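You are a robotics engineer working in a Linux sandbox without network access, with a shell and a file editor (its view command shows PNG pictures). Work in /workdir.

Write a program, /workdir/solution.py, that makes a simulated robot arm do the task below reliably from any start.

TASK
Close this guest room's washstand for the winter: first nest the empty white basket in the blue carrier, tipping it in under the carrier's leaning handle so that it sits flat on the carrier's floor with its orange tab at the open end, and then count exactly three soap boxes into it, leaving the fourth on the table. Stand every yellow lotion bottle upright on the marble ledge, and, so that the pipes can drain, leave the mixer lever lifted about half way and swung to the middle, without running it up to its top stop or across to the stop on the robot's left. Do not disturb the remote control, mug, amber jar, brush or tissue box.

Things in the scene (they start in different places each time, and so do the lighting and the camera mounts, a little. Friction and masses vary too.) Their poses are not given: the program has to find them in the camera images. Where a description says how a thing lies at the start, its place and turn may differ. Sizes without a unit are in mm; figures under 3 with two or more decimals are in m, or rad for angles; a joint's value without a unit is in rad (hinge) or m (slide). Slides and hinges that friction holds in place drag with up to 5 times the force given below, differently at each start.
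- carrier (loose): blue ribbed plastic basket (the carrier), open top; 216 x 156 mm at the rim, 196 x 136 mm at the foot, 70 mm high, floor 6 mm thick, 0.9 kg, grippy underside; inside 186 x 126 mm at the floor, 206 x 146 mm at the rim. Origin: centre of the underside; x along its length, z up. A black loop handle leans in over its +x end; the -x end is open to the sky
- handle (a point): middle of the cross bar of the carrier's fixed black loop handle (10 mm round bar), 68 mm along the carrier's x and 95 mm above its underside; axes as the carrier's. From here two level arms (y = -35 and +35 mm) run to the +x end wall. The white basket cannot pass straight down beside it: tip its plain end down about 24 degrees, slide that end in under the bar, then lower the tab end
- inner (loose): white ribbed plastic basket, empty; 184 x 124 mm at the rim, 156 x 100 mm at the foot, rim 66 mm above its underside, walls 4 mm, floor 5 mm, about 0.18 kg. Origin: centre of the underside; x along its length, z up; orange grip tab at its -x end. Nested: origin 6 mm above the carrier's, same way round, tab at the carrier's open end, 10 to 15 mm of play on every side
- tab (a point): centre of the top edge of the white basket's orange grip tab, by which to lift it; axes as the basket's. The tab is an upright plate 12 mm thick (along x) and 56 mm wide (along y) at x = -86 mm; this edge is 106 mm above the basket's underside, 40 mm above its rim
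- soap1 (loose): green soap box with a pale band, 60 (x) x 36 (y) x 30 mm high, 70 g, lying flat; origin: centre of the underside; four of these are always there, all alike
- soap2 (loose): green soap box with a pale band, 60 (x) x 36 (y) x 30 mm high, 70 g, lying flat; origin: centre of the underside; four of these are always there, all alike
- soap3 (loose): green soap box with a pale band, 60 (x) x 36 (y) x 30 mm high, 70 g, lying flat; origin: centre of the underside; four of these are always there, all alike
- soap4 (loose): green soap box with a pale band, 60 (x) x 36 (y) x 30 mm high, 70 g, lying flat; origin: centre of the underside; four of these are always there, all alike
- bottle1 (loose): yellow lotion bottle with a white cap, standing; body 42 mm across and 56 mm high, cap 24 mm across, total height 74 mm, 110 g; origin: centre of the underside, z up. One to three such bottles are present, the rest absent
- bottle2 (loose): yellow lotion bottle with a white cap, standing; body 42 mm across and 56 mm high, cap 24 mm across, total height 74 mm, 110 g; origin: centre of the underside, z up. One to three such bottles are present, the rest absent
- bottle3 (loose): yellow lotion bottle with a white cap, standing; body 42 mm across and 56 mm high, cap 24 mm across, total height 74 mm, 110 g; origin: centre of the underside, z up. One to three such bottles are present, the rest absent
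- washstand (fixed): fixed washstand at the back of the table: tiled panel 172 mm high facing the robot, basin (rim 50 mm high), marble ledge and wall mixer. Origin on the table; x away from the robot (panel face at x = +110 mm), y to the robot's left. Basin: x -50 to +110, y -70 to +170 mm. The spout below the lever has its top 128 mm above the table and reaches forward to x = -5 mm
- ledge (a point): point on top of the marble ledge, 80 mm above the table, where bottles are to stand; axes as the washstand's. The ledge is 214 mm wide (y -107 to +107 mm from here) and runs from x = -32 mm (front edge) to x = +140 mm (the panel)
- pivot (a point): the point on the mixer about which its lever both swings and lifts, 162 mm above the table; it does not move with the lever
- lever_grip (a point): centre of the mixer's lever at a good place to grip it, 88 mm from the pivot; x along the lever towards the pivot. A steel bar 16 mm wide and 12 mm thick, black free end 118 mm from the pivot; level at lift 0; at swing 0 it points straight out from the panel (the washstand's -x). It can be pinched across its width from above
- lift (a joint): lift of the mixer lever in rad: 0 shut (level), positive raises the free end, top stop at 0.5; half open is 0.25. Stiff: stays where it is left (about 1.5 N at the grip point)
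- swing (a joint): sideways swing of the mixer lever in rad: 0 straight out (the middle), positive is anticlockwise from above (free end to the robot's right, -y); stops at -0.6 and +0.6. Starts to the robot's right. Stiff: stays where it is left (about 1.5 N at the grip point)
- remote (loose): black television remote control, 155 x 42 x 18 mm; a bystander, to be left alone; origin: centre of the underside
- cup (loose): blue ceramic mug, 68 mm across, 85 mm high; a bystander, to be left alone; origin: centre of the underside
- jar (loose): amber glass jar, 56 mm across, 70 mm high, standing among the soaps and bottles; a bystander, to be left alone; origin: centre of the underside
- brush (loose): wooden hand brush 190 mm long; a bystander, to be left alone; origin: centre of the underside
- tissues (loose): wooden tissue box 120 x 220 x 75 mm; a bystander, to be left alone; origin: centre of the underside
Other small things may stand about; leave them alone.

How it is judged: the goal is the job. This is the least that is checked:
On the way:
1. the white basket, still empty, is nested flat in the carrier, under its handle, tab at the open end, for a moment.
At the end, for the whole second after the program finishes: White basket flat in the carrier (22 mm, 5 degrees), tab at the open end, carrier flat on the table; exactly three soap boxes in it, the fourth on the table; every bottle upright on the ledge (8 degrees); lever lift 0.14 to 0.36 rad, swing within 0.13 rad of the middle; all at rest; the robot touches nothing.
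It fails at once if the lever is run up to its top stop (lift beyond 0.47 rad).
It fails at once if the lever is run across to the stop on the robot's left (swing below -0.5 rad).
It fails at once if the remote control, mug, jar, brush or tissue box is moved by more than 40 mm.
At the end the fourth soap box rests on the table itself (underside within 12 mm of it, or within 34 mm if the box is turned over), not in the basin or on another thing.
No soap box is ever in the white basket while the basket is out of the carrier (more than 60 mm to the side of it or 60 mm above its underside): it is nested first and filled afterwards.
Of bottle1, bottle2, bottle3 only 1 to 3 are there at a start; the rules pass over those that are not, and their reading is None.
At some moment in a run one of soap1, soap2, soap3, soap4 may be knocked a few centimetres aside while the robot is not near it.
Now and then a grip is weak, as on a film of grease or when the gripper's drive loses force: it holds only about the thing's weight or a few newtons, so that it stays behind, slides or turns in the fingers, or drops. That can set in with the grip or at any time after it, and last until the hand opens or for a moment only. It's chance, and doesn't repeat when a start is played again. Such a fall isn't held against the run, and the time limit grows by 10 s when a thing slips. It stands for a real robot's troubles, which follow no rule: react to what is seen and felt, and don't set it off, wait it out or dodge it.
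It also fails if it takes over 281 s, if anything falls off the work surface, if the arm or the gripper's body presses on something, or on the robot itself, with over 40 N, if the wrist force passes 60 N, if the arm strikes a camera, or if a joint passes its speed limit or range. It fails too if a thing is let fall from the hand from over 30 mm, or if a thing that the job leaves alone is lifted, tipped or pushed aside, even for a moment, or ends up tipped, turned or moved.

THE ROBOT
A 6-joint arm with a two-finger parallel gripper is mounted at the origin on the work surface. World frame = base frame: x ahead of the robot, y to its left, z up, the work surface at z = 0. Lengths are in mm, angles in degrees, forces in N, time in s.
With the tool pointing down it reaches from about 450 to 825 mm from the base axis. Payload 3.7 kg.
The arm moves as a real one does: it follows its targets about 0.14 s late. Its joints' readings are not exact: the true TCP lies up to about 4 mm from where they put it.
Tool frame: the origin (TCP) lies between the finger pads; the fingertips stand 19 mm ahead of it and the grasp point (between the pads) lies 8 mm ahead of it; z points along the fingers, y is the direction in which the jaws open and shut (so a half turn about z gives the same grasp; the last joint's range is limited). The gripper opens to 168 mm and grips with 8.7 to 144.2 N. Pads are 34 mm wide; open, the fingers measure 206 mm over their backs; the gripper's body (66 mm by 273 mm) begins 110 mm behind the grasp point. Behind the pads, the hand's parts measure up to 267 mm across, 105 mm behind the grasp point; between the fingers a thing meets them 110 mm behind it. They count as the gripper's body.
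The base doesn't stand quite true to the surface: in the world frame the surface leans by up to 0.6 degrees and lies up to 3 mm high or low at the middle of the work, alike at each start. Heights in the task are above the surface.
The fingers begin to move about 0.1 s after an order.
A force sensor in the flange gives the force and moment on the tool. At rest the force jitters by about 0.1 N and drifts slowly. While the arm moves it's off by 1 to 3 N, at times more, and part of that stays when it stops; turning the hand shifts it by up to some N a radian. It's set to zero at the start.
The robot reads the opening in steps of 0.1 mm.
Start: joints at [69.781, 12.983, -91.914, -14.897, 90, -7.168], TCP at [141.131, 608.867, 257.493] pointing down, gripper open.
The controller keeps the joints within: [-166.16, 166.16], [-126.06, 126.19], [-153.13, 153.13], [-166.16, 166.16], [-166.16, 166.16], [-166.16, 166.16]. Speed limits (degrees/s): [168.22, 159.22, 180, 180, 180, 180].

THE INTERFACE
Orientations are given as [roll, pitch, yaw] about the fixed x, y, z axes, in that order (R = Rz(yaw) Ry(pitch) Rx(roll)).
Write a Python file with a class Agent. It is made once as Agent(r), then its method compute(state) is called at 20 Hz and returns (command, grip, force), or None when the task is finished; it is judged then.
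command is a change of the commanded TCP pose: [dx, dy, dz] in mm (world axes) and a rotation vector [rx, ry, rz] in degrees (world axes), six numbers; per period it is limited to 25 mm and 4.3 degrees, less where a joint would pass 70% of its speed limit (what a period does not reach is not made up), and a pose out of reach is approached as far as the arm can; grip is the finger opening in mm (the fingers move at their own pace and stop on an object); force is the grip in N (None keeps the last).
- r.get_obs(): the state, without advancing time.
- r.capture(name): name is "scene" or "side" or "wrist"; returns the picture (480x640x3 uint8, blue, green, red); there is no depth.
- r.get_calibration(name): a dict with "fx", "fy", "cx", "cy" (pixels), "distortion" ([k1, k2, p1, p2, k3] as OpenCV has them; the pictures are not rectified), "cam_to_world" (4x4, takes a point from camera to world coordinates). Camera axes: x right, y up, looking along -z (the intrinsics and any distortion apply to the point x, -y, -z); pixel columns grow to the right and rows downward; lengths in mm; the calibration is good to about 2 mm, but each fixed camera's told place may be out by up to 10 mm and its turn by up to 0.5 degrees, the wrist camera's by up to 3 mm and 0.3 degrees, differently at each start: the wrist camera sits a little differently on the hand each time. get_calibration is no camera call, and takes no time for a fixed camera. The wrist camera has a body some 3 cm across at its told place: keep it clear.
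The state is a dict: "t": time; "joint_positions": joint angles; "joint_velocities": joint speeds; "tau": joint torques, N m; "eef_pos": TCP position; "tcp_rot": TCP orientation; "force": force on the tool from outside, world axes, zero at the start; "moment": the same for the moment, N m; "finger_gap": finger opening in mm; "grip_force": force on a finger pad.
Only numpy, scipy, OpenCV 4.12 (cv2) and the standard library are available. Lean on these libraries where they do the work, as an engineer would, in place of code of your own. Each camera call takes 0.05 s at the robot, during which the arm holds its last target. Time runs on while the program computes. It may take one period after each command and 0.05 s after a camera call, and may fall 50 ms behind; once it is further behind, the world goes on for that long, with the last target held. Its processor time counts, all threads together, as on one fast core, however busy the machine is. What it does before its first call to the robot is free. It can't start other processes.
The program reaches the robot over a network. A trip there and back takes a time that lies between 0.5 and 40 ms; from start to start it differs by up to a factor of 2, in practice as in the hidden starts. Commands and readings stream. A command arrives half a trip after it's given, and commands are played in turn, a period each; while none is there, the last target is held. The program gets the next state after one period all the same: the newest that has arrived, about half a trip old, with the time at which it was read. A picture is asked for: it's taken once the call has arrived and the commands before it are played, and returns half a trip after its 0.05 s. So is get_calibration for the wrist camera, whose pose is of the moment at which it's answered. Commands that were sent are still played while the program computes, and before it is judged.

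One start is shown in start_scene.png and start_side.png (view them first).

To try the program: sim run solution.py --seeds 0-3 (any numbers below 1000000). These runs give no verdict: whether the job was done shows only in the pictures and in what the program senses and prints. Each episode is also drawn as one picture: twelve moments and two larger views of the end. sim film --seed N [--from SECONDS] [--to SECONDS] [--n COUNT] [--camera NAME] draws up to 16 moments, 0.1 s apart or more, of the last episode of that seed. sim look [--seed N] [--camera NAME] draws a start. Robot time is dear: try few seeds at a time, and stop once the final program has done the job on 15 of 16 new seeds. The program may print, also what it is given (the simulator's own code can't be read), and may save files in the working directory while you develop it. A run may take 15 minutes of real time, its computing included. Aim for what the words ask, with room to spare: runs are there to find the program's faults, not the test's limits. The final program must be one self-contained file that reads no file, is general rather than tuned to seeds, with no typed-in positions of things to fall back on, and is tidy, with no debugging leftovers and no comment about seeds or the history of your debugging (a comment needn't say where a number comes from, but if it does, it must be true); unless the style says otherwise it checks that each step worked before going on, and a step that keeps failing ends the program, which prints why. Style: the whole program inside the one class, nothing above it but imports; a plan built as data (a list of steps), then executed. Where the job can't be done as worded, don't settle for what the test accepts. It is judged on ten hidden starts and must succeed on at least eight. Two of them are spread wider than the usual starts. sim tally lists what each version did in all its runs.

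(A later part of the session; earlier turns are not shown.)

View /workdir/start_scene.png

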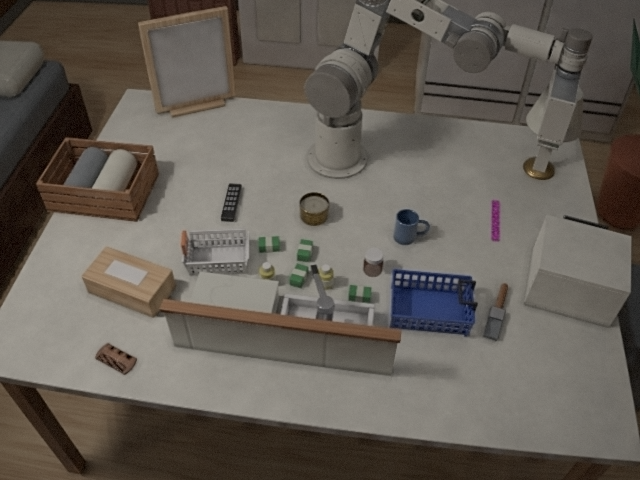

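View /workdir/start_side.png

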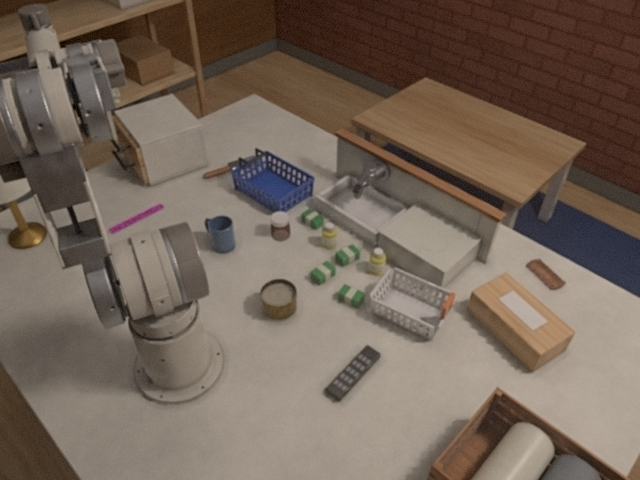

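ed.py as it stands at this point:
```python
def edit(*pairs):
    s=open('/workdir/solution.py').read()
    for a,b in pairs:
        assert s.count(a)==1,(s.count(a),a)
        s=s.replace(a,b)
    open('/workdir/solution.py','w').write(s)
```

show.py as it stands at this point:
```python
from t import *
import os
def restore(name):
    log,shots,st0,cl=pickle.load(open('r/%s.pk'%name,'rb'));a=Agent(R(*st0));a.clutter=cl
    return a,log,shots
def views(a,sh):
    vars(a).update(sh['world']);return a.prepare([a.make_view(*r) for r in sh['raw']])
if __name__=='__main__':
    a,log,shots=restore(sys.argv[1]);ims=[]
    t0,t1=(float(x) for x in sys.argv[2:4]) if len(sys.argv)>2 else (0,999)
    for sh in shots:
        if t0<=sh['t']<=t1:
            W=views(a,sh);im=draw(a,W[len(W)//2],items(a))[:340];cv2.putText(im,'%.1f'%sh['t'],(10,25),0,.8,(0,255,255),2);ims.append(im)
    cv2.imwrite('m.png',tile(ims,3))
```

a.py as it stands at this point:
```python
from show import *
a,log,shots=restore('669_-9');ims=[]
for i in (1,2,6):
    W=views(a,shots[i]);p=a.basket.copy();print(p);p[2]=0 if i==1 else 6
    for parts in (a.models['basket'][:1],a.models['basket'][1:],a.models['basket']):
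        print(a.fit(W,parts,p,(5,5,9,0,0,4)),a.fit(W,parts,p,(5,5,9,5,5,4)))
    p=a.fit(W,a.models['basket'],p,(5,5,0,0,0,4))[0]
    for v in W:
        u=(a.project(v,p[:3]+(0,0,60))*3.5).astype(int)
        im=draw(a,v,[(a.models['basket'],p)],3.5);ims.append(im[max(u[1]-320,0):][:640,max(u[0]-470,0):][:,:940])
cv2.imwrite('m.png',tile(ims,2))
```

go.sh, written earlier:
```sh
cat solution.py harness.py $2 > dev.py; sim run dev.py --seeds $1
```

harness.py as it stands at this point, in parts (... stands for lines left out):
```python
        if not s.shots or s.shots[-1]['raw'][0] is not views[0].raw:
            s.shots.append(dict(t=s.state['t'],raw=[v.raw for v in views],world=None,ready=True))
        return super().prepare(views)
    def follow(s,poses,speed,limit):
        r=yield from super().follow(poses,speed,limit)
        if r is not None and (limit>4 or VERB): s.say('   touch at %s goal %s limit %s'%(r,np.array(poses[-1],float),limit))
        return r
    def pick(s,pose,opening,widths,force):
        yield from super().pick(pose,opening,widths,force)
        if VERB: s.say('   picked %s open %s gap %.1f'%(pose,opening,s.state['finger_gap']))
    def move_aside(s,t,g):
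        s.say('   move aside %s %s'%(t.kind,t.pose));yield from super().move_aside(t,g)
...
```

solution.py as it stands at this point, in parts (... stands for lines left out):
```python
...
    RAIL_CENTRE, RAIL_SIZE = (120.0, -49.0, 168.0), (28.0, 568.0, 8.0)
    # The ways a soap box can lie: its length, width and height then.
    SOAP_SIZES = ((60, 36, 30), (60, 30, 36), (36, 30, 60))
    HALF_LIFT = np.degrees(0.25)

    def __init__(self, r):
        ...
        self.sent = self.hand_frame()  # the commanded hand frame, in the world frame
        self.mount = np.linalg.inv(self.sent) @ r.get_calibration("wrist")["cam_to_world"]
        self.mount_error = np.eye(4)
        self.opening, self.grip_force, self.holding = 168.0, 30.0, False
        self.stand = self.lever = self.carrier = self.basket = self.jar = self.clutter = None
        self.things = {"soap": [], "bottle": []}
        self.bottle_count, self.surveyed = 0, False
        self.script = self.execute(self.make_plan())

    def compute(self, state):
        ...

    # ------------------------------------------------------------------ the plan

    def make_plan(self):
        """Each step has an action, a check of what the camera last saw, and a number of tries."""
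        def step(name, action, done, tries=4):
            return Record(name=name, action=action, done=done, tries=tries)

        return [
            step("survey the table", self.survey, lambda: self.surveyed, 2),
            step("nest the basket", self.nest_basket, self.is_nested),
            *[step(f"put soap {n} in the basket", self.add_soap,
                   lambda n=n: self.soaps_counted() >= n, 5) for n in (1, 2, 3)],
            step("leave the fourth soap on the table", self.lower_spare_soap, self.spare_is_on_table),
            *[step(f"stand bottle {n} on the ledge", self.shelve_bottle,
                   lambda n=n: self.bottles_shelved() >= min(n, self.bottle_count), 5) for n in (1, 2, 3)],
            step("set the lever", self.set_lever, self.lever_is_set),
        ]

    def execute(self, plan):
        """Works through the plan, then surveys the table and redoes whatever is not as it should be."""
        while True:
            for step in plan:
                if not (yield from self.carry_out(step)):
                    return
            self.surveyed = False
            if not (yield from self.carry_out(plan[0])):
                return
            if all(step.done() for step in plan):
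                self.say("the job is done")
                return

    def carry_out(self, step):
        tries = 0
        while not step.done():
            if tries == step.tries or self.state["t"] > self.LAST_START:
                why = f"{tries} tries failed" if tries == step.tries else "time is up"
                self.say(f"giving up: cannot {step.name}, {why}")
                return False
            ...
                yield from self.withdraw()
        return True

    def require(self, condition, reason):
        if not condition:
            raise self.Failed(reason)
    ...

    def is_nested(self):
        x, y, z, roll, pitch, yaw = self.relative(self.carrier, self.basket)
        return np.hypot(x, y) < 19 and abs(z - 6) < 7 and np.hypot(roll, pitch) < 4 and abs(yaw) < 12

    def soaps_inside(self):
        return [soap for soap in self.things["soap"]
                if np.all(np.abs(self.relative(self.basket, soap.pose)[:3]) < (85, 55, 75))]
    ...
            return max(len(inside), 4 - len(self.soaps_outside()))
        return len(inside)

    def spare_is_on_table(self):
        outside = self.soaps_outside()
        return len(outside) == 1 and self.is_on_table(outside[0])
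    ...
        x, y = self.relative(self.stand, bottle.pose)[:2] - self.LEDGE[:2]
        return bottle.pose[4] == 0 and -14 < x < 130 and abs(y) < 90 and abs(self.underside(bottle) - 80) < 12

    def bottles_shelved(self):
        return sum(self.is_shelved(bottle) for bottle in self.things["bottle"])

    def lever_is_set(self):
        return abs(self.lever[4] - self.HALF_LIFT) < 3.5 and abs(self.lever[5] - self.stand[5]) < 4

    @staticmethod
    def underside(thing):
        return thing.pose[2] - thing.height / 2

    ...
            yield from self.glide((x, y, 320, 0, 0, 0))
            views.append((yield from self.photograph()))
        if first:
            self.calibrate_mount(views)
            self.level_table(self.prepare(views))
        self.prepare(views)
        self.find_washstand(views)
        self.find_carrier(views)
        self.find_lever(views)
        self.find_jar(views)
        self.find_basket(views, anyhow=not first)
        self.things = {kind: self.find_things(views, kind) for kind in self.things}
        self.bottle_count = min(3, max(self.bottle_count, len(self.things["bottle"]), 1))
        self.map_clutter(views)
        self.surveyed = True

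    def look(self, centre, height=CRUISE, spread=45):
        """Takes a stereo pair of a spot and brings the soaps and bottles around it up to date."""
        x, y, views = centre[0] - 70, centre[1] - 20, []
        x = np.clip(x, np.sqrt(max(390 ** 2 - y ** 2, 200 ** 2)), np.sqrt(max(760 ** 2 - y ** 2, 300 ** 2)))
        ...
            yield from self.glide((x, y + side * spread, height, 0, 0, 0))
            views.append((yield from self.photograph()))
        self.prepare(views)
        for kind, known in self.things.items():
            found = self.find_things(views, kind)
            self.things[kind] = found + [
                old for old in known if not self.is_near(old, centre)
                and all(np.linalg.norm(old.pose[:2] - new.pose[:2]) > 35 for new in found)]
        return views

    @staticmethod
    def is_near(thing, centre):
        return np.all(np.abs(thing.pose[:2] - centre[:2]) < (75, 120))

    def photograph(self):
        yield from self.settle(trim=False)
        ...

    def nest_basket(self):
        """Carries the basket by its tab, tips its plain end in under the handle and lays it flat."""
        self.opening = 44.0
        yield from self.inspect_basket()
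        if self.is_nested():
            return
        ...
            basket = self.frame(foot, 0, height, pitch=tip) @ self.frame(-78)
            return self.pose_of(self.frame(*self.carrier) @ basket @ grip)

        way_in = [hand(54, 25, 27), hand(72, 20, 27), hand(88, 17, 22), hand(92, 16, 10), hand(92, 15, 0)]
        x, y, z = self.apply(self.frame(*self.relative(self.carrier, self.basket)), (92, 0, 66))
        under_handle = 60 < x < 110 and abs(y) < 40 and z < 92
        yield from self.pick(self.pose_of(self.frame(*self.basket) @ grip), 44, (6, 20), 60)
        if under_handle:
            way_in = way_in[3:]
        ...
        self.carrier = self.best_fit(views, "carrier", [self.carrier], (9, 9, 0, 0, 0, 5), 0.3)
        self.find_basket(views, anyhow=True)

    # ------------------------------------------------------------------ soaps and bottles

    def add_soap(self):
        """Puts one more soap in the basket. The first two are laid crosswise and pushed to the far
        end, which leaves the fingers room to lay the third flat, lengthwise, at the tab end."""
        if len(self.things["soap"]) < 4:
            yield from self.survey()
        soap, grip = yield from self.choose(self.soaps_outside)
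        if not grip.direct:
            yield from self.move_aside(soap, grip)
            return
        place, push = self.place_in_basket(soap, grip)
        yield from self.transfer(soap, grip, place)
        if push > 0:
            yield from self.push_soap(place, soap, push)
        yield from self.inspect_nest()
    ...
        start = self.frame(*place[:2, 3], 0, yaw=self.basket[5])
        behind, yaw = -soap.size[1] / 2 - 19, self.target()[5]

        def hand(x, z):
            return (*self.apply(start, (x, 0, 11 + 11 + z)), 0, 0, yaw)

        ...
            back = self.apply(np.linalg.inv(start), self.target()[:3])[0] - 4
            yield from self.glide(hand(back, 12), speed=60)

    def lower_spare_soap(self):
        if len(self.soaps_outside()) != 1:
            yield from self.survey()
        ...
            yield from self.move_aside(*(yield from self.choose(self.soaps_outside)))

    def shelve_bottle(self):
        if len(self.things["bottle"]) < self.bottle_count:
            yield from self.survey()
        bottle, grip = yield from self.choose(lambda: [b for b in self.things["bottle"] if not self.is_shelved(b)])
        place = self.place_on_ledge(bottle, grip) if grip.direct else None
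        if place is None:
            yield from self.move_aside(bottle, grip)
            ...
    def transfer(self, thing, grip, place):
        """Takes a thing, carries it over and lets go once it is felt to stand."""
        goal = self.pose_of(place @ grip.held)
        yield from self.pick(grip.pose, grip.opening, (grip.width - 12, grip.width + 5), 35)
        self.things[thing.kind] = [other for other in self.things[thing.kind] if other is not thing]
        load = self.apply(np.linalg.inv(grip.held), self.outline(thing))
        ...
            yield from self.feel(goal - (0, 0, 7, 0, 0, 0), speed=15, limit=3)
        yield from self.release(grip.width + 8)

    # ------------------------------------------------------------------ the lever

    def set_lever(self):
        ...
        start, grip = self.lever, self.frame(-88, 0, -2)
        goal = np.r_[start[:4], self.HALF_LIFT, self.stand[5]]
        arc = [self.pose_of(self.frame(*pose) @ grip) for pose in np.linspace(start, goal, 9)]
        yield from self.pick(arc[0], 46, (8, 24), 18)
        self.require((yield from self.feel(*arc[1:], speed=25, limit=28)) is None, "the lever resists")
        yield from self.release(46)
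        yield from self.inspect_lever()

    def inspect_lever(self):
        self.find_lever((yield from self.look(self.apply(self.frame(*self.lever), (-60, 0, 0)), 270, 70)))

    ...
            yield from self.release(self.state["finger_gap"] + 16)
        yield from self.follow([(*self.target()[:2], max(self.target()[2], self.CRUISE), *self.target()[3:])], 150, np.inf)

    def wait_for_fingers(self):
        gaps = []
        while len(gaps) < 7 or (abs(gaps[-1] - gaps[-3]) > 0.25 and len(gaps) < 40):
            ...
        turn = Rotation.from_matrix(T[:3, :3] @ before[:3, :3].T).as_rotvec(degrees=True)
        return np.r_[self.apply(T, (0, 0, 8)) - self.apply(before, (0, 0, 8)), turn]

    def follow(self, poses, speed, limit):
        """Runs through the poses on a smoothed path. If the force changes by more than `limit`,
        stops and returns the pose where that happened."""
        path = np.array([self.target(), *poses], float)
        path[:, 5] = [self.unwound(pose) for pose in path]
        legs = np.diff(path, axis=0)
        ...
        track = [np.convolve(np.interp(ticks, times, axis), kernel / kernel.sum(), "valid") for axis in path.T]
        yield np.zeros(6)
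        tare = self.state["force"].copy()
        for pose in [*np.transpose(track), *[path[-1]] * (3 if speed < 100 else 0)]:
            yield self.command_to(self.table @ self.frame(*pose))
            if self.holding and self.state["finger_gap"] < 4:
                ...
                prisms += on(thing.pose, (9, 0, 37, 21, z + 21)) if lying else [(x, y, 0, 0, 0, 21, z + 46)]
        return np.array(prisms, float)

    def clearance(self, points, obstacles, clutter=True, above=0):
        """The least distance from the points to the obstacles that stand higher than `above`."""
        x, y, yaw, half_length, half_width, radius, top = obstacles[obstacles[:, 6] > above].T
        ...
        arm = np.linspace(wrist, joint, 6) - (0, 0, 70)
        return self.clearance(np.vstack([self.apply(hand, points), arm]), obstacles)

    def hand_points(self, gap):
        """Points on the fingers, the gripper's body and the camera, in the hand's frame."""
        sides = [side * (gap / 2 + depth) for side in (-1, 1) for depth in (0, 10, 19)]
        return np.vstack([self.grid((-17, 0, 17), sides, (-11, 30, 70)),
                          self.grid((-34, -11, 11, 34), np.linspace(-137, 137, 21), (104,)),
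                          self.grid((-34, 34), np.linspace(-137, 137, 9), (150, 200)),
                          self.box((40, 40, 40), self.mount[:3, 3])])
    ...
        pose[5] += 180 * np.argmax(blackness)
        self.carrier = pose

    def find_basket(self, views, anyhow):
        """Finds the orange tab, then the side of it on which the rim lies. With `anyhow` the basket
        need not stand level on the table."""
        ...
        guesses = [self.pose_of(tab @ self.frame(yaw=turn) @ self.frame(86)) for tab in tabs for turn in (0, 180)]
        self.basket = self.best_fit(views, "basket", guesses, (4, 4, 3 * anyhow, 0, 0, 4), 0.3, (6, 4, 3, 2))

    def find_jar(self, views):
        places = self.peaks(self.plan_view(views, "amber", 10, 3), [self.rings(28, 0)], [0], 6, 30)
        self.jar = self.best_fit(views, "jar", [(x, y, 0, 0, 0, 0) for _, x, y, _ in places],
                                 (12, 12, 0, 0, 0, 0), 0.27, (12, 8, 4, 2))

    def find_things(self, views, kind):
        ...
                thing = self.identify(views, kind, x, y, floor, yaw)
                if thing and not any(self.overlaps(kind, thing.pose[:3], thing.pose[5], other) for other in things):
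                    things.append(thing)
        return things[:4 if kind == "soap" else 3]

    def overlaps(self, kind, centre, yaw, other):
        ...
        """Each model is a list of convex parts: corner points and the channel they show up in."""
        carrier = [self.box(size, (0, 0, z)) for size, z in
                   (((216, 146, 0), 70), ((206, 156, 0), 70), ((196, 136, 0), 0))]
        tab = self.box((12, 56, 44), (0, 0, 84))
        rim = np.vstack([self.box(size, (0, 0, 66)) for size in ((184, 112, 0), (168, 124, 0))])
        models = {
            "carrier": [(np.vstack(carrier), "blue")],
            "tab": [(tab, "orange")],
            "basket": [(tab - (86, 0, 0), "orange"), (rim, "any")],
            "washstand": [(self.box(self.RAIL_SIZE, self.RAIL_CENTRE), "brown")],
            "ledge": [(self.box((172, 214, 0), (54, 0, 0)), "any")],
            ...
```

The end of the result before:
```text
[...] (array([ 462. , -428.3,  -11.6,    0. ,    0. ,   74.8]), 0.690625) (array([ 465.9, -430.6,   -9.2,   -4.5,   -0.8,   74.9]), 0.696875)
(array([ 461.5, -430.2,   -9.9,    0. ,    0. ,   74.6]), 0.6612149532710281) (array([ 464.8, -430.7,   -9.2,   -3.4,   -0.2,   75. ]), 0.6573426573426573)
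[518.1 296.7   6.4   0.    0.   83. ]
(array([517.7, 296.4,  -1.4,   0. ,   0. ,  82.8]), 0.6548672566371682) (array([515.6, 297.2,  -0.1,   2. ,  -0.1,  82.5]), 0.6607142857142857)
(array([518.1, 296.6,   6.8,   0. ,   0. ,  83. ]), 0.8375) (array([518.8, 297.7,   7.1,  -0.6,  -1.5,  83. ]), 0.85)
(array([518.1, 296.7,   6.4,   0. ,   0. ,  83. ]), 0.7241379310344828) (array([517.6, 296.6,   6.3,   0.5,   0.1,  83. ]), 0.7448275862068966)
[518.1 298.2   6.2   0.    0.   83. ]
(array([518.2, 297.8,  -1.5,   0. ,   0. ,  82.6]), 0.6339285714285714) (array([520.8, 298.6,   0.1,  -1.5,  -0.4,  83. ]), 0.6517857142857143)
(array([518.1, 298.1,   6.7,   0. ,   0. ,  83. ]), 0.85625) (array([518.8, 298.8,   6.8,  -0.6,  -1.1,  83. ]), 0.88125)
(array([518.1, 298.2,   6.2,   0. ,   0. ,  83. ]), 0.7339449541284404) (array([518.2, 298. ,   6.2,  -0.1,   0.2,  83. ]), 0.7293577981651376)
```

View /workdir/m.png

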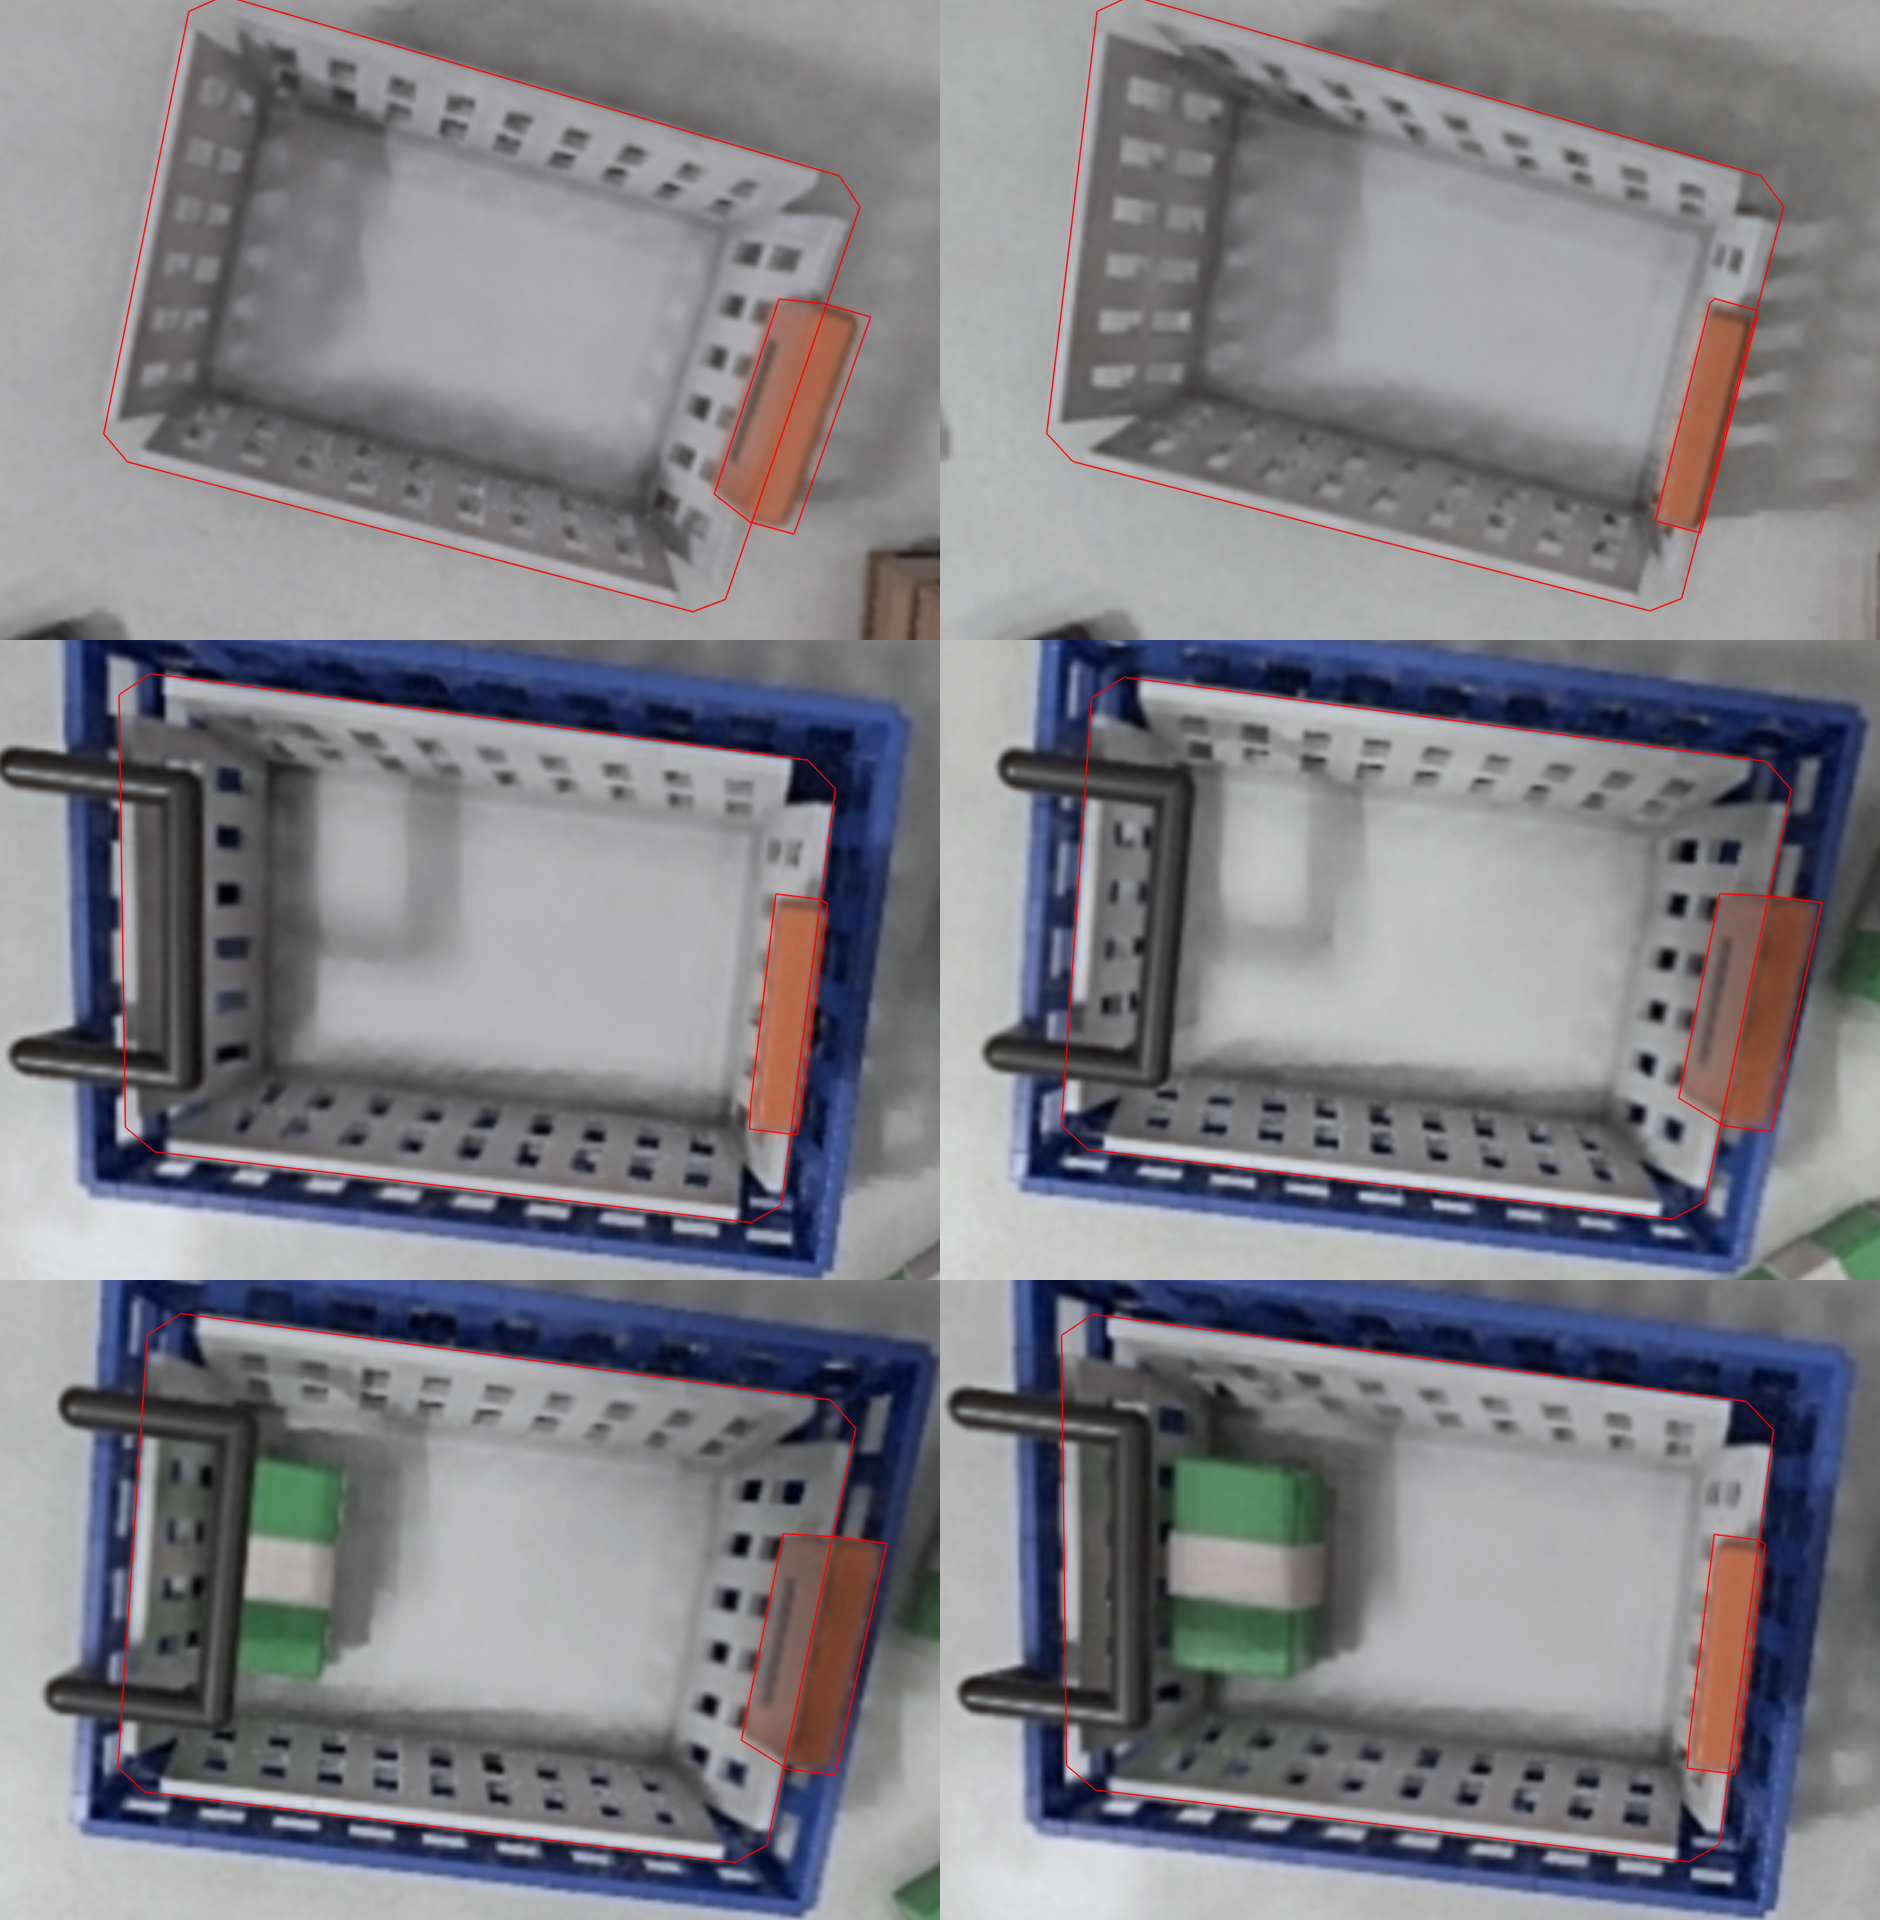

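```bash
cd /workdir; python3 - <<'E'
from ed import edit
s=open('solution.py').read()
def sec(a,b): return s[s.index(a):s.index(b)]
edit(
(sec("        self.opening, self.grip_force, self.holding","        self.script ="),
'''        self.opening, self.grip_force = 168.0, 15.0
        self.trail = []  # while something is held: the hand's poses since it was taken
        self.stand = self.lever = self.carrier = self.basket = self.jar = self.clutter = None
        self.things = {"soap": [], "bottle": []}
        self.soaps_brought, self.bottles_expected = 0, 1
'''),
(sec("    def make_plan","    def require"),
'''    def make_plan(self):
        """Each step is an action, a check of what the camera last saw, and a number of tries. The
        job is gone through twice; the second time only what a new survey finds wanting is redone."""
        def step(name, action, done, tries):
            return Record(name=name, action=action, done=done, tries=tries)

        job = [step("nest the basket", self.nest_basket, self.is_nested, 4),
               *[step(f"count soap {n} into the basket", self.add_soap,
                      lambda n=n: self.soaps_counted() >= n, 5) for n in (1, 2, 3)],
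               step("leave the fourth soap on the table", self.lower_spare_soap, self.spare_is_on_table, 3),
               step("stand the bottles on the ledge", self.shelve_bottle, self.bottles_are_shelved, 8),
               step("set the lever", self.set_lever, self.lever_is_set, 4)]
        return [step("survey the table", self.survey, None, 2), *job,
                step("look the work over", self.survey, None, 2), *job]

    def execute(self, plan):
        for step in plan:
            finished, tries = step.done is not None and step.done(), 0
            while not finished:
                if tries == step.tries or self.state["t"] > self.LAST_START:
                    why = f"{tries} tries were not enough" if tries == step.tries else "time is up"
                    self.say(f"stopping: cannot {step.name}, {why}")
                    return
                tries += 1
                try:
                    yield from step.action()
                    finished = step.done is None or step.done()
                    self.say(f"{step.name}: {'done' if finished else 'more to do'}")
                except self.Failed as reason:
                    self.say(f"{step.name}: {reason}")
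                    yield from self.withdraw()
        self.say("the job is done")

'''),
("np.hypot(x, y) < 19 and abs(z - 6) < 7 and np.hypot(roll, pitch) < 4 and abs(yaw) < 12","np.hypot(x, y) < 19 and abs(z - 6) < 5 and np.hypot(roll, pitch) < 4 and abs(yaw) < 12"),
(sec("    def soaps_inside","    def spare_is_on"),
'''    def is_in_basket(self, pose):
        return np.all(np.abs(self.relative(self.basket, pose)[:3]) < (85, 55, 75))

    def soaps_inside(self):
        return [soap for soap in self.things["soap"] if self.is_in_basket(soap.pose)]

    def soaps_outside(self):
        return [soap for soap in self.things["soap"] if not self.is_in_basket(soap.pose)]

    def soaps_counted(self):
        """Soaps in the basket. One may hide another there, so a soap that was let go in the basket
        also counts as long as it is not seen outside."""
        return max(len(self.soaps_inside()), min(self.soaps_brought, 4 - len(self.soaps_outside())))

'''),
(sec("    def bottles_shelved","    def lever_is_set"),
'''    def bottles_left(self):
        return [bottle for bottle in self.things["bottle"] if not self.is_shelved(bottle)]

    def bottles_are_shelved(self):
        return not self.bottles_left() and len(self.things["bottle"]) >= self.bottles_expected

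'''),
(sec("        if first:\n            self.calibrate_mount","    def look("),
'''        if first:
            self.calibrate_mount(views)
            self.level_table(self.prepare(views))
            self.find_washstand(self.prepare(views))
            self.find_jar(views)
        else:
            self.prepare(views)
        self.find_carrier(views)
        self.find_lever(views)
        self.things = {kind: self.find_things(views, kind) for kind in self.things}
        self.find_basket(views)
        if first:
            self.map_clutter(views)

'''),
(sec("        for kind, known in self.things.items():","    @staticmethod\n    def is_near"),
'''        for kind, known in self.things.items():
            # Soaps in the basket hide each other when seen from the side.
            found = [new for new in self.find_things(views, kind)
                     if self.is_near(new, centre) or not self.is_in_basket(new.pose)]
            kept = [old for old in known if not self.is_near(old, centre)
                    and not any(self.overlaps(kind, old.pose[:3], old.pose[5], new) for new in found)]
            kept.sort(key=lambda old: -min([np.linalg.norm(old.pose[:2] - new.pose[:2]) for new in found] or [0]))
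            self.things[kind] = (found + kept)[:self.MOST[kind]]
        return views

'''),
("return things[:4 if kind == \"soap\" else 3]","return things[:self.MOST[kind]]"),
("    HALF_LIFT =",'    MOST = {"soap": 4, "bottle": 3}\n    HALF_LIFT ='),
("        self.opening = 44.0\n","        self.opening = 30.0\n"),
(sec("        yield from self.pick(self.pose_of(self.frame(*self.basket) @ grip)","    # ------------------------------------------------------------------ soaps and"),
'''        start = self.frame(*self.basket) @ grip
        room = self.room(start, self.hand_points(30), self.obstacles(self.basket))
        yield from self.pick(self.pose_of(start), 30, 12, 60, room)
        try:
            if under_handle:
                way_in = way_in[3:] if self.relative(self.carrier, self.basket)[4] < 14 else way_in[2:]
            else:
                load = self.apply(np.linalg.inv(grip), self.grid(range(-90, 91, 20), range(-60, 61, 20), [0]))
                yield from self.carry(hand(54, 112, 0), load, self.basket)
                yield from self.glide(hand(54, 80, 27), speed=200)
                yield from self.settle()
            touched = yield from self.follow(way_in[:-1], 50, 9)
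            self.require(touched is None or np.linalg.norm((touched - way_in[-2])[:3]) < 12,
                         "the basket caught on the carrier")
            if touched is None:
                yield from self.follow(way_in[-1:], 25, 5) or ()
        finally:
            self.basket = self.pose_of(self.frame(*self.target()) @ np.linalg.inv(grip))
        yield from self.release(28)
        yield from self.inspect_nest()

    def inspect_basket(self):
        """A close look at the basket; if it is not where it was last known, the table is surveyed."""
        try:
            self.find_basket((yield from self.look(self.apply(self.frame(*self.basket), (-40, 0, 0)), 240, 55)))
        except self.Failed:
            yield from self.survey()
            self.find_basket((yield from self.look(self.apply(self.frame(*self.basket), (-40, 0, 0)), 240, 55)))

    def inspect_nest(self):
        views = yield from self.look(self.apply(self.frame(*self.carrier), (-25, 0, 0)), 240, 55)
        self.carrier = self.best_fit(views, "carrier", [self.carrier], (9, 9, 0, 0, 0, 5), 0.25)
        self.find_basket(views)

'''.replace('''            touched = yield from self.follow(way_in[:-1], 50, 9)
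            self.require(touched is None or np.linalg.norm((touched - way_in[-2])[:3]) < 12,
                         "the basket caught on the carrier")
            if touched is None:
                yield from self.follow(way_in[-1:], 25, 5) or ()
''','''            touched = yield from self.follow(way_in, 50, 9)
            self.require(touched is None or np.linalg.norm((touched - way_in[-1])[:3]) < 15,
                         "the basket caught on the carrier")
            if touched is None:
                yield from self.follow([hand(92, -4, 0)], 15, 3)
''')),
("hand(92, 16, 10), hand(92, 15, 0)]","hand(92, 16, 10), hand(92, 14, 0)]"),
(sec('        if len(self.things["soap"]) < 4:','        soap, grip = yield'),
'''        if self.soaps_counted() + len(self.soaps_outside()) < 4:
            yield from self.survey()
        self.require(len(self.soaps_outside()) > 1, "only one soap is to be seen outside the basket")
'''),
("        yield from self.transfer(soap, grip, place)\n","        counted = self.soaps_counted()\n        yield from self.transfer(soap, grip, place)\n        self.soaps_brought = counted + 1\n"),
(sec("        def hand(x, z):","    def lower_spare"),
'''        def hand(x, tips):
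            return (*self.apply(start, (x, 0, 22 + tips)), 0, 0, yaw)

        yield from self.glide((*self.target()[:2], 22 + soap.height + 9, 0, 0, yaw), speed=150)
        self.opening = 1.0
        yield from self.glide(hand(behind - 5, soap.height + 9), speed=100)
        yield from self.settle()
        if (yield from self.follow([hand(behind - 5, soap.height - 5)], 20, 4)) is None:
            yield from self.follow([hand(behind - 5, 10), hand(behind + distance, 10)], 45, 7)
            pushed_to = self.apply(np.linalg.inv(start), self.target()[:3])[0]
            yield from self.glide(hand(pushed_to - 4, 13), speed=100)

'''),
(sec('        if len(self.things["bottle"]) < self.bottle_count','        place = self.place_on_ledge'),
'''        if len(self.things["bottle"]) < self.bottles_expected:
            yield from self.survey()
        if self.bottles_are_shelved():
            return
        bottle, grip = yield from self.choose(self.bottles_left)
        self.bottles_expected = max(self.bottles_expected, len(self.things["bottle"]) - len(self.bottles_left()) + 1)
'''),
(sec("        yield from self.pick(grip.pose, grip.opening","    # ------------------------------------------------------------------ the lever"),
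'''        yield from self.pick(grip.pose, grip.opening, grip.width, 25 if thing.pose[4] else 15, grip.room)
        self.things[thing.kind] = [other for other in self.things[thing.kind] if other is not thing]
        load = self.apply(np.linalg.inv(grip.held), self.outline(thing))
        yield from self.carry(np.r_[goal[:2], max(goal[2] + 45, 160), goal[3:]], load)
        yield from self.settle()
        yield from self.set_down(goal)
        yield from self.release(grip.width + 8)

'''),
(sec("        yield from self.pick(arc[0]","    def inspect_lever"),
'''        yield from self.pick(arc[0], 46, 16, 18, 10)
        try:
            self.require((yield from self.follow(arc[1:], 25, 35)) is None, "the lever resists")
        except self.Failed as reason:
            self.say(reason)
        yield from self.release(46)
        yield from self.inspect_lever()

'''),
(sec("    def pick(","    def wait_for_fingers"),
'''    def pick(self, pose, opening, width, force, room):
        """Comes down on a grip pose, slowly if there is little room, and shuts the fingers."""
        jaws = self.frame(*pose)[:3, 1]
        above = pose + np.r_[(0, 0, 1) - jaws[2] * jaws, 0, 0, 0] * (68 if pose[2] < 60 else 45)
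        self.opening = float(opening)
        yield from self.rise(self.CRUISE - 20)
        yield from self.glide((*above[:2], max(self.CRUISE, above[2]), *above[3:]))
        yield from self.glide(above, speed=230, limit=14)
        yield from self.settle()
        touched = yield from self.follow([pose], 60 if room > 5 else 22, 5)
        self.require(touched is None or touched[2] < pose[2] + 5, "the fingers met something on the way down")
        self.opening, self.grip_force = 0.0, force
        yield from self.wait_for_fingers()
        if abs(self.state["finger_gap"] - width) > 8:
            yield from self.release(opening)
            raise self.Failed("the fingers did not close on it properly")
        self.trail = [self.target()]

    def carry(self, end, load, skip=None):
        """Lifts what is held and brings it to `end`, clear of the lever and if it can of the jar."""
        start = self.target()
        start[2] = max(start[2] + 45, end[2])
        start[5], end[5] = self.unwound(start), self.unwound(end)
        points = np.vstack([load[load[:, 2] < load[:, 2].min() + 25], self.hand_points(self.state["finger_gap"])[:54]])

        def room(path, obstacles):
            track = [self.frame(*pose) for a, b in zip(path, path[1:]) for pose in np.linspace(a, b, 12)]
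            return self.clearance(np.vstack([self.apply(T, points) for T in track]), obstacles, clutter=False)

        paths = [[start, end]]
        for back in (40, -40, 80, -80, 120, 160):
            shift = np.r_[self.frame(*self.stand)[:3, 0] * -back, 0, 0, 0]
            paths.append([start, 0.85 * start + 0.15 * end + shift, 0.2 * start + 0.8 * end + shift, end])
        tall = self.obstacles(skip)
        tall, jar = tall[tall[:, 6] > 120], np.array([[*self.jar[:2], 0, 0, 0, 28, 999]])
        need = min(25, room([start, start], tall) - 2, room([end, end], tall) - 2)
        paths = [p for p in paths if all(np.hypot(*q[:2]) > 390 for q in p[1:-1]) and room(p, tall) > need]
        over = [start, start + (0, 0, 90, 0, 0, 0), end + (0, 0, 90, 0, 0, 0), end]
        path = max(paths or [over], key=lambda p: room(p, jar) > 5)
        yield from self.glide(start, speed=180, firm=True)
        yield from self.glide(*path[1:], speed=300)

    def set_down(self, pose):
        """Lowers what is held until it is felt to stand, at about `pose`."""
        up = np.array([0, 0, 9.0, 0, 0, 0])
        if self.target()[2] < pose[2] + 9 or (yield from self.follow([pose + up], 70, 5)) is None:
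            yield from self.follow([pose - up], 15, 3)

    def release(self, opening):
        self.trail, self.opening = [], float(opening)
        yield from self.wait_for_fingers()

    def withdraw(self):
        """After a failure: takes back what is still held, lets go, rises and looks at the spot."""
        try:
            if self.trail:
                origin, *way = self.trail
                if way:
                    yield from self.follow(way[::-1], 110, 30)
                    yield from self.set_down(origin)
                yield from self.release(self.state["finger_gap"] + 12)
        except self.Failed as reason:
            self.say(reason)
        here = self.target()
        yield from self.follow([(*here[:2], max(here[2], self.CRUISE), *here[3:])], 150, np.inf)
        if self.clutter is not None:
            try:
                yield from self.look(here)
            except self.Failed as reason:
                self.say(reason)

'''),
(sec("    def follow(","        path = np.array([self.target()"),
'''    def follow(self, poses, speed, limit, firm=False):
        """Runs through the poses on a smoothed path. If the force changes by more than `limit`,
        stops and returns the pose where that happened. With `firm`, a grip that gives way fails."""
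'''),
(sec("        for pose in [*np.transpose(track)","    def rise("),
'''        for tick, pose in enumerate([*np.transpose(track), *[path[-1]] * (3 if speed < 100 else 0)]):
            yield self.command_to(self.table @ self.frame(*pose))
            if self.trail:
                self.trail += [pose] * (tick % 4 == 3)
                if self.state["finger_gap"] < 4:
                    self.trail = []
                    raise self.Failed("it slipped out of the fingers")
                self.require(not firm or self.state["grip_force"] > 0.6 * self.grip_force, "the grip gave way")
            if np.linalg.norm(self.state["force"] - tare) > limit:
                here = self.hand_frame()
                yield self.command_to(here)
                return self.pose_of(np.linalg.inv(self.table) @ here)
        return None

    def glide(self, *poses, speed=380, limit=25, firm=False):
        self.require((yield from self.follow(poses, speed, limit, firm)) is None, "the hand bumped into something")

'''),
(sec("    def clearance(","        dx, dy ="),
'''    def clearance(self, points, obstacles, clutter=True):
        """The least distance from the points to the obstacles."""
        x, y, yaw, half_length, half_width, radius, top = obstacles.T
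'''),
("self.hand_points(self.state[\"finger_gap\"])[:54]","self.finger_points(self.state[\"finger_gap\"])"),
(sec("    def hand_points(","                          self.grid((-34, -11"),
'''    def finger_points(self, gap):
        sides = [side * (gap / 2 + depth) for side in (-1, 1) for depth in (0, 10, 19)]
        return self.grid((-17, 0, 17), sides, (-11, 30, 70))

    def hand_points(self, gap):
        """Points on the fingers, the gripper's body and the camera, in the hand's frame."""
        return np.vstack([self.finger_points(gap),
'''),
(sec("    def find_basket(","    def find_jar("),
'''    def find_basket(self, views):
        """Finds the orange tab, then the side of it on which the rim lies, then whether it leans."""
        places = [(*peak, z) for z in (3, 50) for peak in
                  self.peaks(self.plan_view(views, "orange", z + 100, 2), [self.box((12, 56, 0))],
                             np.arange(0, 180, 10.0), 4, 40)]
        tabs = [self.fit(views, self.models["tab"], (x, y, z + 100, 0, 0, yaw), (9, 9, 20, 0, 0, 9))
                for score, x, y, yaw, z in places if score > 0.15]
        tabs = [self.frame(*pose) for pose, _ in sorted(tabs, key=lambda f: -f[1])[:3]]
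        self.require(tabs, "cannot make out the basket's tab")

        def fits(tabs, leans):
            guesses = [self.pose_of(tab @ self.frame(0, 0, 0, roll, pitch, turn) @ self.frame(86, 0, -100))
                       for tab in tabs for turn in (0, 180) for roll, pitch in leans]
            return [self.fit(views, self.models["basket"], guess, (4, 4, 4, 2, 2, 4), (8, 5, 3, 2)) for guess in guesses]

        pose, quality = max(fits(tabs, [(0, 0)]), key=lambda f: f[1])
        if quality < 0.52 or np.hypot(*pose[3:5]) > 5:
            leans = product((-18, 0, 18), (-30, -15, 0, 15, 30))
            pose, quality = max([(pose, quality + 0.04)] + fits(tabs[:1], list(leans)), key=lambda f: f[1])
        self.require(quality > 0.35, "cannot make out the basket")
        floor = 6 if np.linalg.norm(pose[:2] - self.carrier[:2]) < 30 else 0
        if abs(pose[2] - floor) < 14 and np.hypot(*pose[3:5]) < 6:
            level = (*pose[:2], floor, 0, 0, pose[5])
            pose = self.fit(views, self.models["basket"][:1 + (floor > 0)], level, (3, 3, 0, 0, 0, 1), (4, 2))[0]
        self.basket = pose

'''),
("tab = self.box((12, 56, 44), (0, 0, 84))","tab = self.box((11, 54.5, 43), (0, 0, -16))"),
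("(tab - (86, 0, 0), ","(tab + (-86, 0, 100), "),
("((184, 112, 0), (168, 124, 0))","((184, 102, 0), (158, 124, 0))"),
("0.27, (12, 8, 4, 2))","0.18, (12, 8, 4, 2))"),
)
h=open('harness.py').read()
h=h.replace("speed,limit):","speed,limit,firm=False):").replace("follow(poses,speed,limit)","follow(poses,speed,limit,firm)").replace("widths,force)","widths,force,room)").replace("picked %s open %s gap %.1f'%(pose,opening,","picked %s open %s room %.1f gap %.1f'%(pose,opening,room,").replace("(limit>4 or VERB)","(limit>3 or VERB)").replace("VERB=True","VERB=False").replace("if VERB: s.say('   picked","s.say('   picked")
open('harness.py','w').write(h)
E
grep -n "feel\|holding\|surveyed\|bottle_count" solution.py; cat > a.py <<'E'
from show import *
a,log,shots=restore('669_-9')
for i in (0,1,2,4,6,10,11,18):
    W=views(a,shots[i]);t=time.time();a.find_basket(W);print(a.basket,time.time()-t)
for k in range(7,13):
    a,W=setup(k);t=time.time();a.find_basket(W);print(a.basket,time.time()-t)
E
python3 a.py; bash go.sh 20-23
```

```text
246:        """A close look at the basket; if it is not where it was last known, the table is surveyed."""
[ 461.3 -427.     0.     0.     0.    75.5] 0.5426506996154785
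[ 461.6 -429.9    0.     0.     0.    74.6] 0.41099119186401367
[518.1 296.8   6.    0.    0.   83. ] 0.3915247917175293
[518.  297.    6.    0.    0.   82.9] 0.5270588397979736
[518.1 298.2   6.    0.    0.   83. ] 0.3793919086456299
[518.2 298.9   6.    0.    0.   83. ] 0.3766903877258301
[518.1 299.2   6.    0.    0.   82.9] 0.5359814167022705
[518.2 299.3   6.    0.    0.   82.9] 0.5289418697357178
[ 363.4 -347.9    0.     0.     0.    92.9] 1.1851232051849365
[ 495.1 -312.7    0.     0.     0.    79.4] 1.2362172603607178
[ 460.1 -426.6    0.     0.     0.    76.6] 0.4965474605560303
[ 521.5 -326.6    0.     0.     0.   101.9] 0.5000691413879395
[ 510.4 -338.6    0.     0.     0.    78.3] 1.243210792541504
[ 437.2 -410.2    0.     0.     0.    78.5] 1.2234482765197754
seed 20: stopped at 58.44 s: the force at the wrist passed 60 N (58.44 s, 10.97 s of it while the program computed)
  peaks (forces smoothed over 0.04 s; joint_speed as a share of its limit): {'wrist_N': 61.69, 'joint_speed': 0.7}
  printed:
      12.2 s  survey the table: done
      24.9 s  nest the basket: the fingers did not close on it properly
      34.8 s     touch at [ 761.8 -249.4  224.9    3.2  -12.7   84.9] goal [ 777.5 -257.8  185.9    4.   -13.3   87.8] limit 5
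      34.8 s  nest the basket: the fingers met something on the way down
      46.5 s     touch at [ 774.9 -309.8  173.7   -1.3  -11.3   88.3] goal [ 776.1 -309.8  156.    -1.4  -11.3   88.8] limit 5
      46.5 s  nest the basket: the fingers met something on the way down
      58.4 s     touch at [ 751.6 -290.5  177.2    1.8  -15.2   85.4] goal [ 775.3 -305.3  169.9    2.5  -15.8   87.4] limit 5
      58.4 s  nest the basket: the fingers met something on the way down
seed 21: ran (202.57 s, 19.09 s of it while the program computed)
  peaks (forces smoothed over 0.04 s; joint_speed as a share of its limit): {'wrist_N': 23.4, 'joint_speed': 0.46}
  printed:
      12.2 s  survey the table: done
      24.1 s     picked [ 425.5 -459.6   76.9   -0.7   -6.8  -12.5] open 30 room 73.6 gap 11.8
      36.8 s  nest the basket: done
      45.5 s     picked [441.5 -67.1  21.    0.    0.   20.7] open 52 room 12.0 gap 36.0
      45.7 s  count soap 1 into the basket: the grip gave way
      56.7 s     picked [438.7 -64.8  21.    0.    0.   21. ] open 52 room 12.0 gap 35.9
      56.8 s  count soap 1 into the basket: the grip gave way
      67.5 s     picked [437.8 -63.8  21.    0.    0.   21.2] open 52 room 12.0 gap 35.9
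      82.3 s  count soap 1 into the basket: done
      91.3 s     picked [ 453.9 -160.    21.     0.     0.    29.4] open 52 room 12.0 gap 36.0
     105.8 s  count soap 2 into the basket: done
     109.2 s     move aside soap [518.4 137.2  15.    0.    0.   92.9]
     113.8 s     picked [518.4 137.2  21.    0.    0.    2.9] open 68 room 6.0 gap 59.9
     123.6 s  count soap 3 into the basket: more to do
     131.0 s     picked [515.2 102.4  21.    0.    0.   47.7] open 52 room 7.4 gap 36.0
     140.9 s  count soap 3 into the basket: done
     149.4 s     picked [ 539.2 -137.6   34.     0.     0.    -7.3] open 58 room 12.0 gap 41.7
     156.8 s  stand the bottles on the ledge: more to do
     166.7 s     picked [549.5 -57.2  34.    0.    0.  -83.6] open 50 room 3.0 gap 41.7
     174.8 s  stand the bottles on the ledge: done
     181.8 s     picked [620.7 105.3 157.6   0.   -1.6  17.2] open 46 room 10.0 gap 16.0
     187.1 s  set the lever: done
     199.4 s  look the work over: done
     199.4 s  the job is done
    END stand [655.3  77.9   0.    0.    0.    1.9] carrier [507.5 315.4   0.    0.    0.   76.6] jar [441.2 160.6   0.    0.    0.    0. ]
    END basket [4.  2.6 6.  0.  0.  0.9] lever 16.3 -1.1
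    END in [array([55.1, -0.1, 26.1, 89.1]), array([20.9,  0.9, 26.3, 89.5]), array([-32.4,  -0.5,  21.6,   1.1])] out [array([553.8, -10.8,  15. ])] bottles [array([ -15.5, -251.6,  107.6,    0. ]), array([ -13.6, -191.6,  108.5,    0. ])]
    DUMP r/655_77.pk
seed 22: ran (143.31 s, 13.43 s of it while the program computed)
  peaks (forces smoothed over 0.04 s; joint_speed as a share of its limit): {'wrist_N': 25.13, 'joint_speed': 0.46}
  printed:
      12.0 s  survey the table: done
      22.7 s     picked [ 500.4 -359.9   83.     0.     0.    12.3] open 30 room 87.3 gap 11.8
      35.1 s  nest the basket: done
      43.3 s     picked [461.3  48.8  21.    0.    0.   34.3] open 52 room 12.0 gap 36.0
      57.4 s  count soap 1 into the basket: done
      65.0 s     picked [549.8 158.7  21.    0.    0.  -16.5] open 52 room 10.8 gap 36.0
      78.4 s  count soap 2 into the basket: done
      87.0 s     picked [ 437.7 -135.9   21.     0.     0.    41.5] open 52 room 12.0 gap 35.9
      98.6 s  count soap 3 into the basket: done
     106.9 s     picked [428.4 157.7  34.    0.    0.  -69.5] open 58 room 12.0 gap 41.7
     115.9 s  stand the bottles on the ledge: done
     122.6 s     picked [640.1  30.  157.   -0.   -2.   19.4] open 46 room 10.0 gap 16.0
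     128.1 s  set the lever: done
     140.3 s  look the work over: done
     140.3 s  the job is done
    END stand [669.   11.1   0.    0.    0.   -3.8] carrier [470.7 317.8   0.    0.    0.   95.8] jar [551.9 -46.9   0.    0.    0.    0. ]
    END basket [ 4.8 -0.8  6.   0.   0.   0.1] lever 16.6 -0.5
    END in [array([ 57.7,  -1.6,  22.8, -90.6]), array([-36.2,  -2.1,  21.4,   1.4])] out [array([428. , -50.8,  15. ])] bottles [array([ -12.6, -252.4,  106.5,    0. ])]
    DUMP r/669_11.pk
seed 23: ran (175.27 s, 15.16 s of it while the program computed)
  peaks (forces smoothed over 0.04 s; joint_speed as a share of its limit): {'wrist_N': 23.31, 'joint_speed': 0.48}
  printed:
      12.0 s  survey the table: done
      22.0 s     picked [ 544.1 -457.3   83.     0.     0.    -9. ] open 30 room 67.5 gap 11.8
      34.6 s  nest the basket: done
      43.0 s     picked [495.2 183.6  21.    0.    0.   11.6] open 52 room 12.0 gap 35.9
      57.2 s  count soap 1 into the basket: done
      65.2 s     picked [419.9  85.6  21.    0.    0.  -22.3] open 52 room 12.0 gap 36.0
      79.2 s  count soap 2 into the basket: done
      88.0 s     picked [516.2 -95.7  21.    0.    0.  -66.1] open 52 room 12.0 gap 36.0
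      99.5 s  count soap 3 into the basket: done
     107.9 s     picked [ 404.3 -173.4   34.     0.     0.     3.8] open 58 room 12.0 gap 41.7
     115.6 s  stand the bottles on the ledge: more to do
     123.1 s     picked [416.9 -73.9  34.    0.    0.    4.9] open 58 room 12.0 gap 41.7
     131.8 s  stand the bottles on the ledge: more to do
     139.0 s     picked [446.4   4.1  34.    0.    0.   -1.9] open 58 room 12.0 gap 41.7
     147.4 s  stand the bottles on the ledge: done
     154.4 s     picked [633.2 110.3 160.8   0.    0.5  21. ] open 46 room 10.0 gap 16.0
     159.8 s  set the lever: done
     172.0 s  look the work over: done
     172.0 s  the job is done
    END stand [663.8  92.1   0.    0.    0.   -1.1] carrier [437.7 424.9   0.    0.    0.   77.1] jar [326.7 127.8   0.    0.    0.    0. ]
    END basket [ 3.5  0.3  6.   0.   0.  -0.3] lever 13.7 -0.7
    END in [array([47.9, -4.5, 38.4, 92.3]), array([-35. ,  -2.8,  27.6,   0.2]), array([19.2, -1.3, 26. , 90.4])] out [array([ 498.7, -270. ,   15. ])] bottles [array([ -16.2, -127.8,  108.3,    0. ]), array([ -16.4, -252.8,  106.6,    0. ]), array([ -17.4, -190.4,  106.5,    0. ])]
    DUMP r/663_92.pk
seed 20 drawn, picture: /workdir/pics/film_19_20.png
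seed 21 drawn, picture: /workdir/pics/film_19_21.png
seed 22 drawn, picture: /workdir/pics/film_19_22.png
seed 23 drawn, picture: /workdir/pics/film_19_23.png
4 run
```

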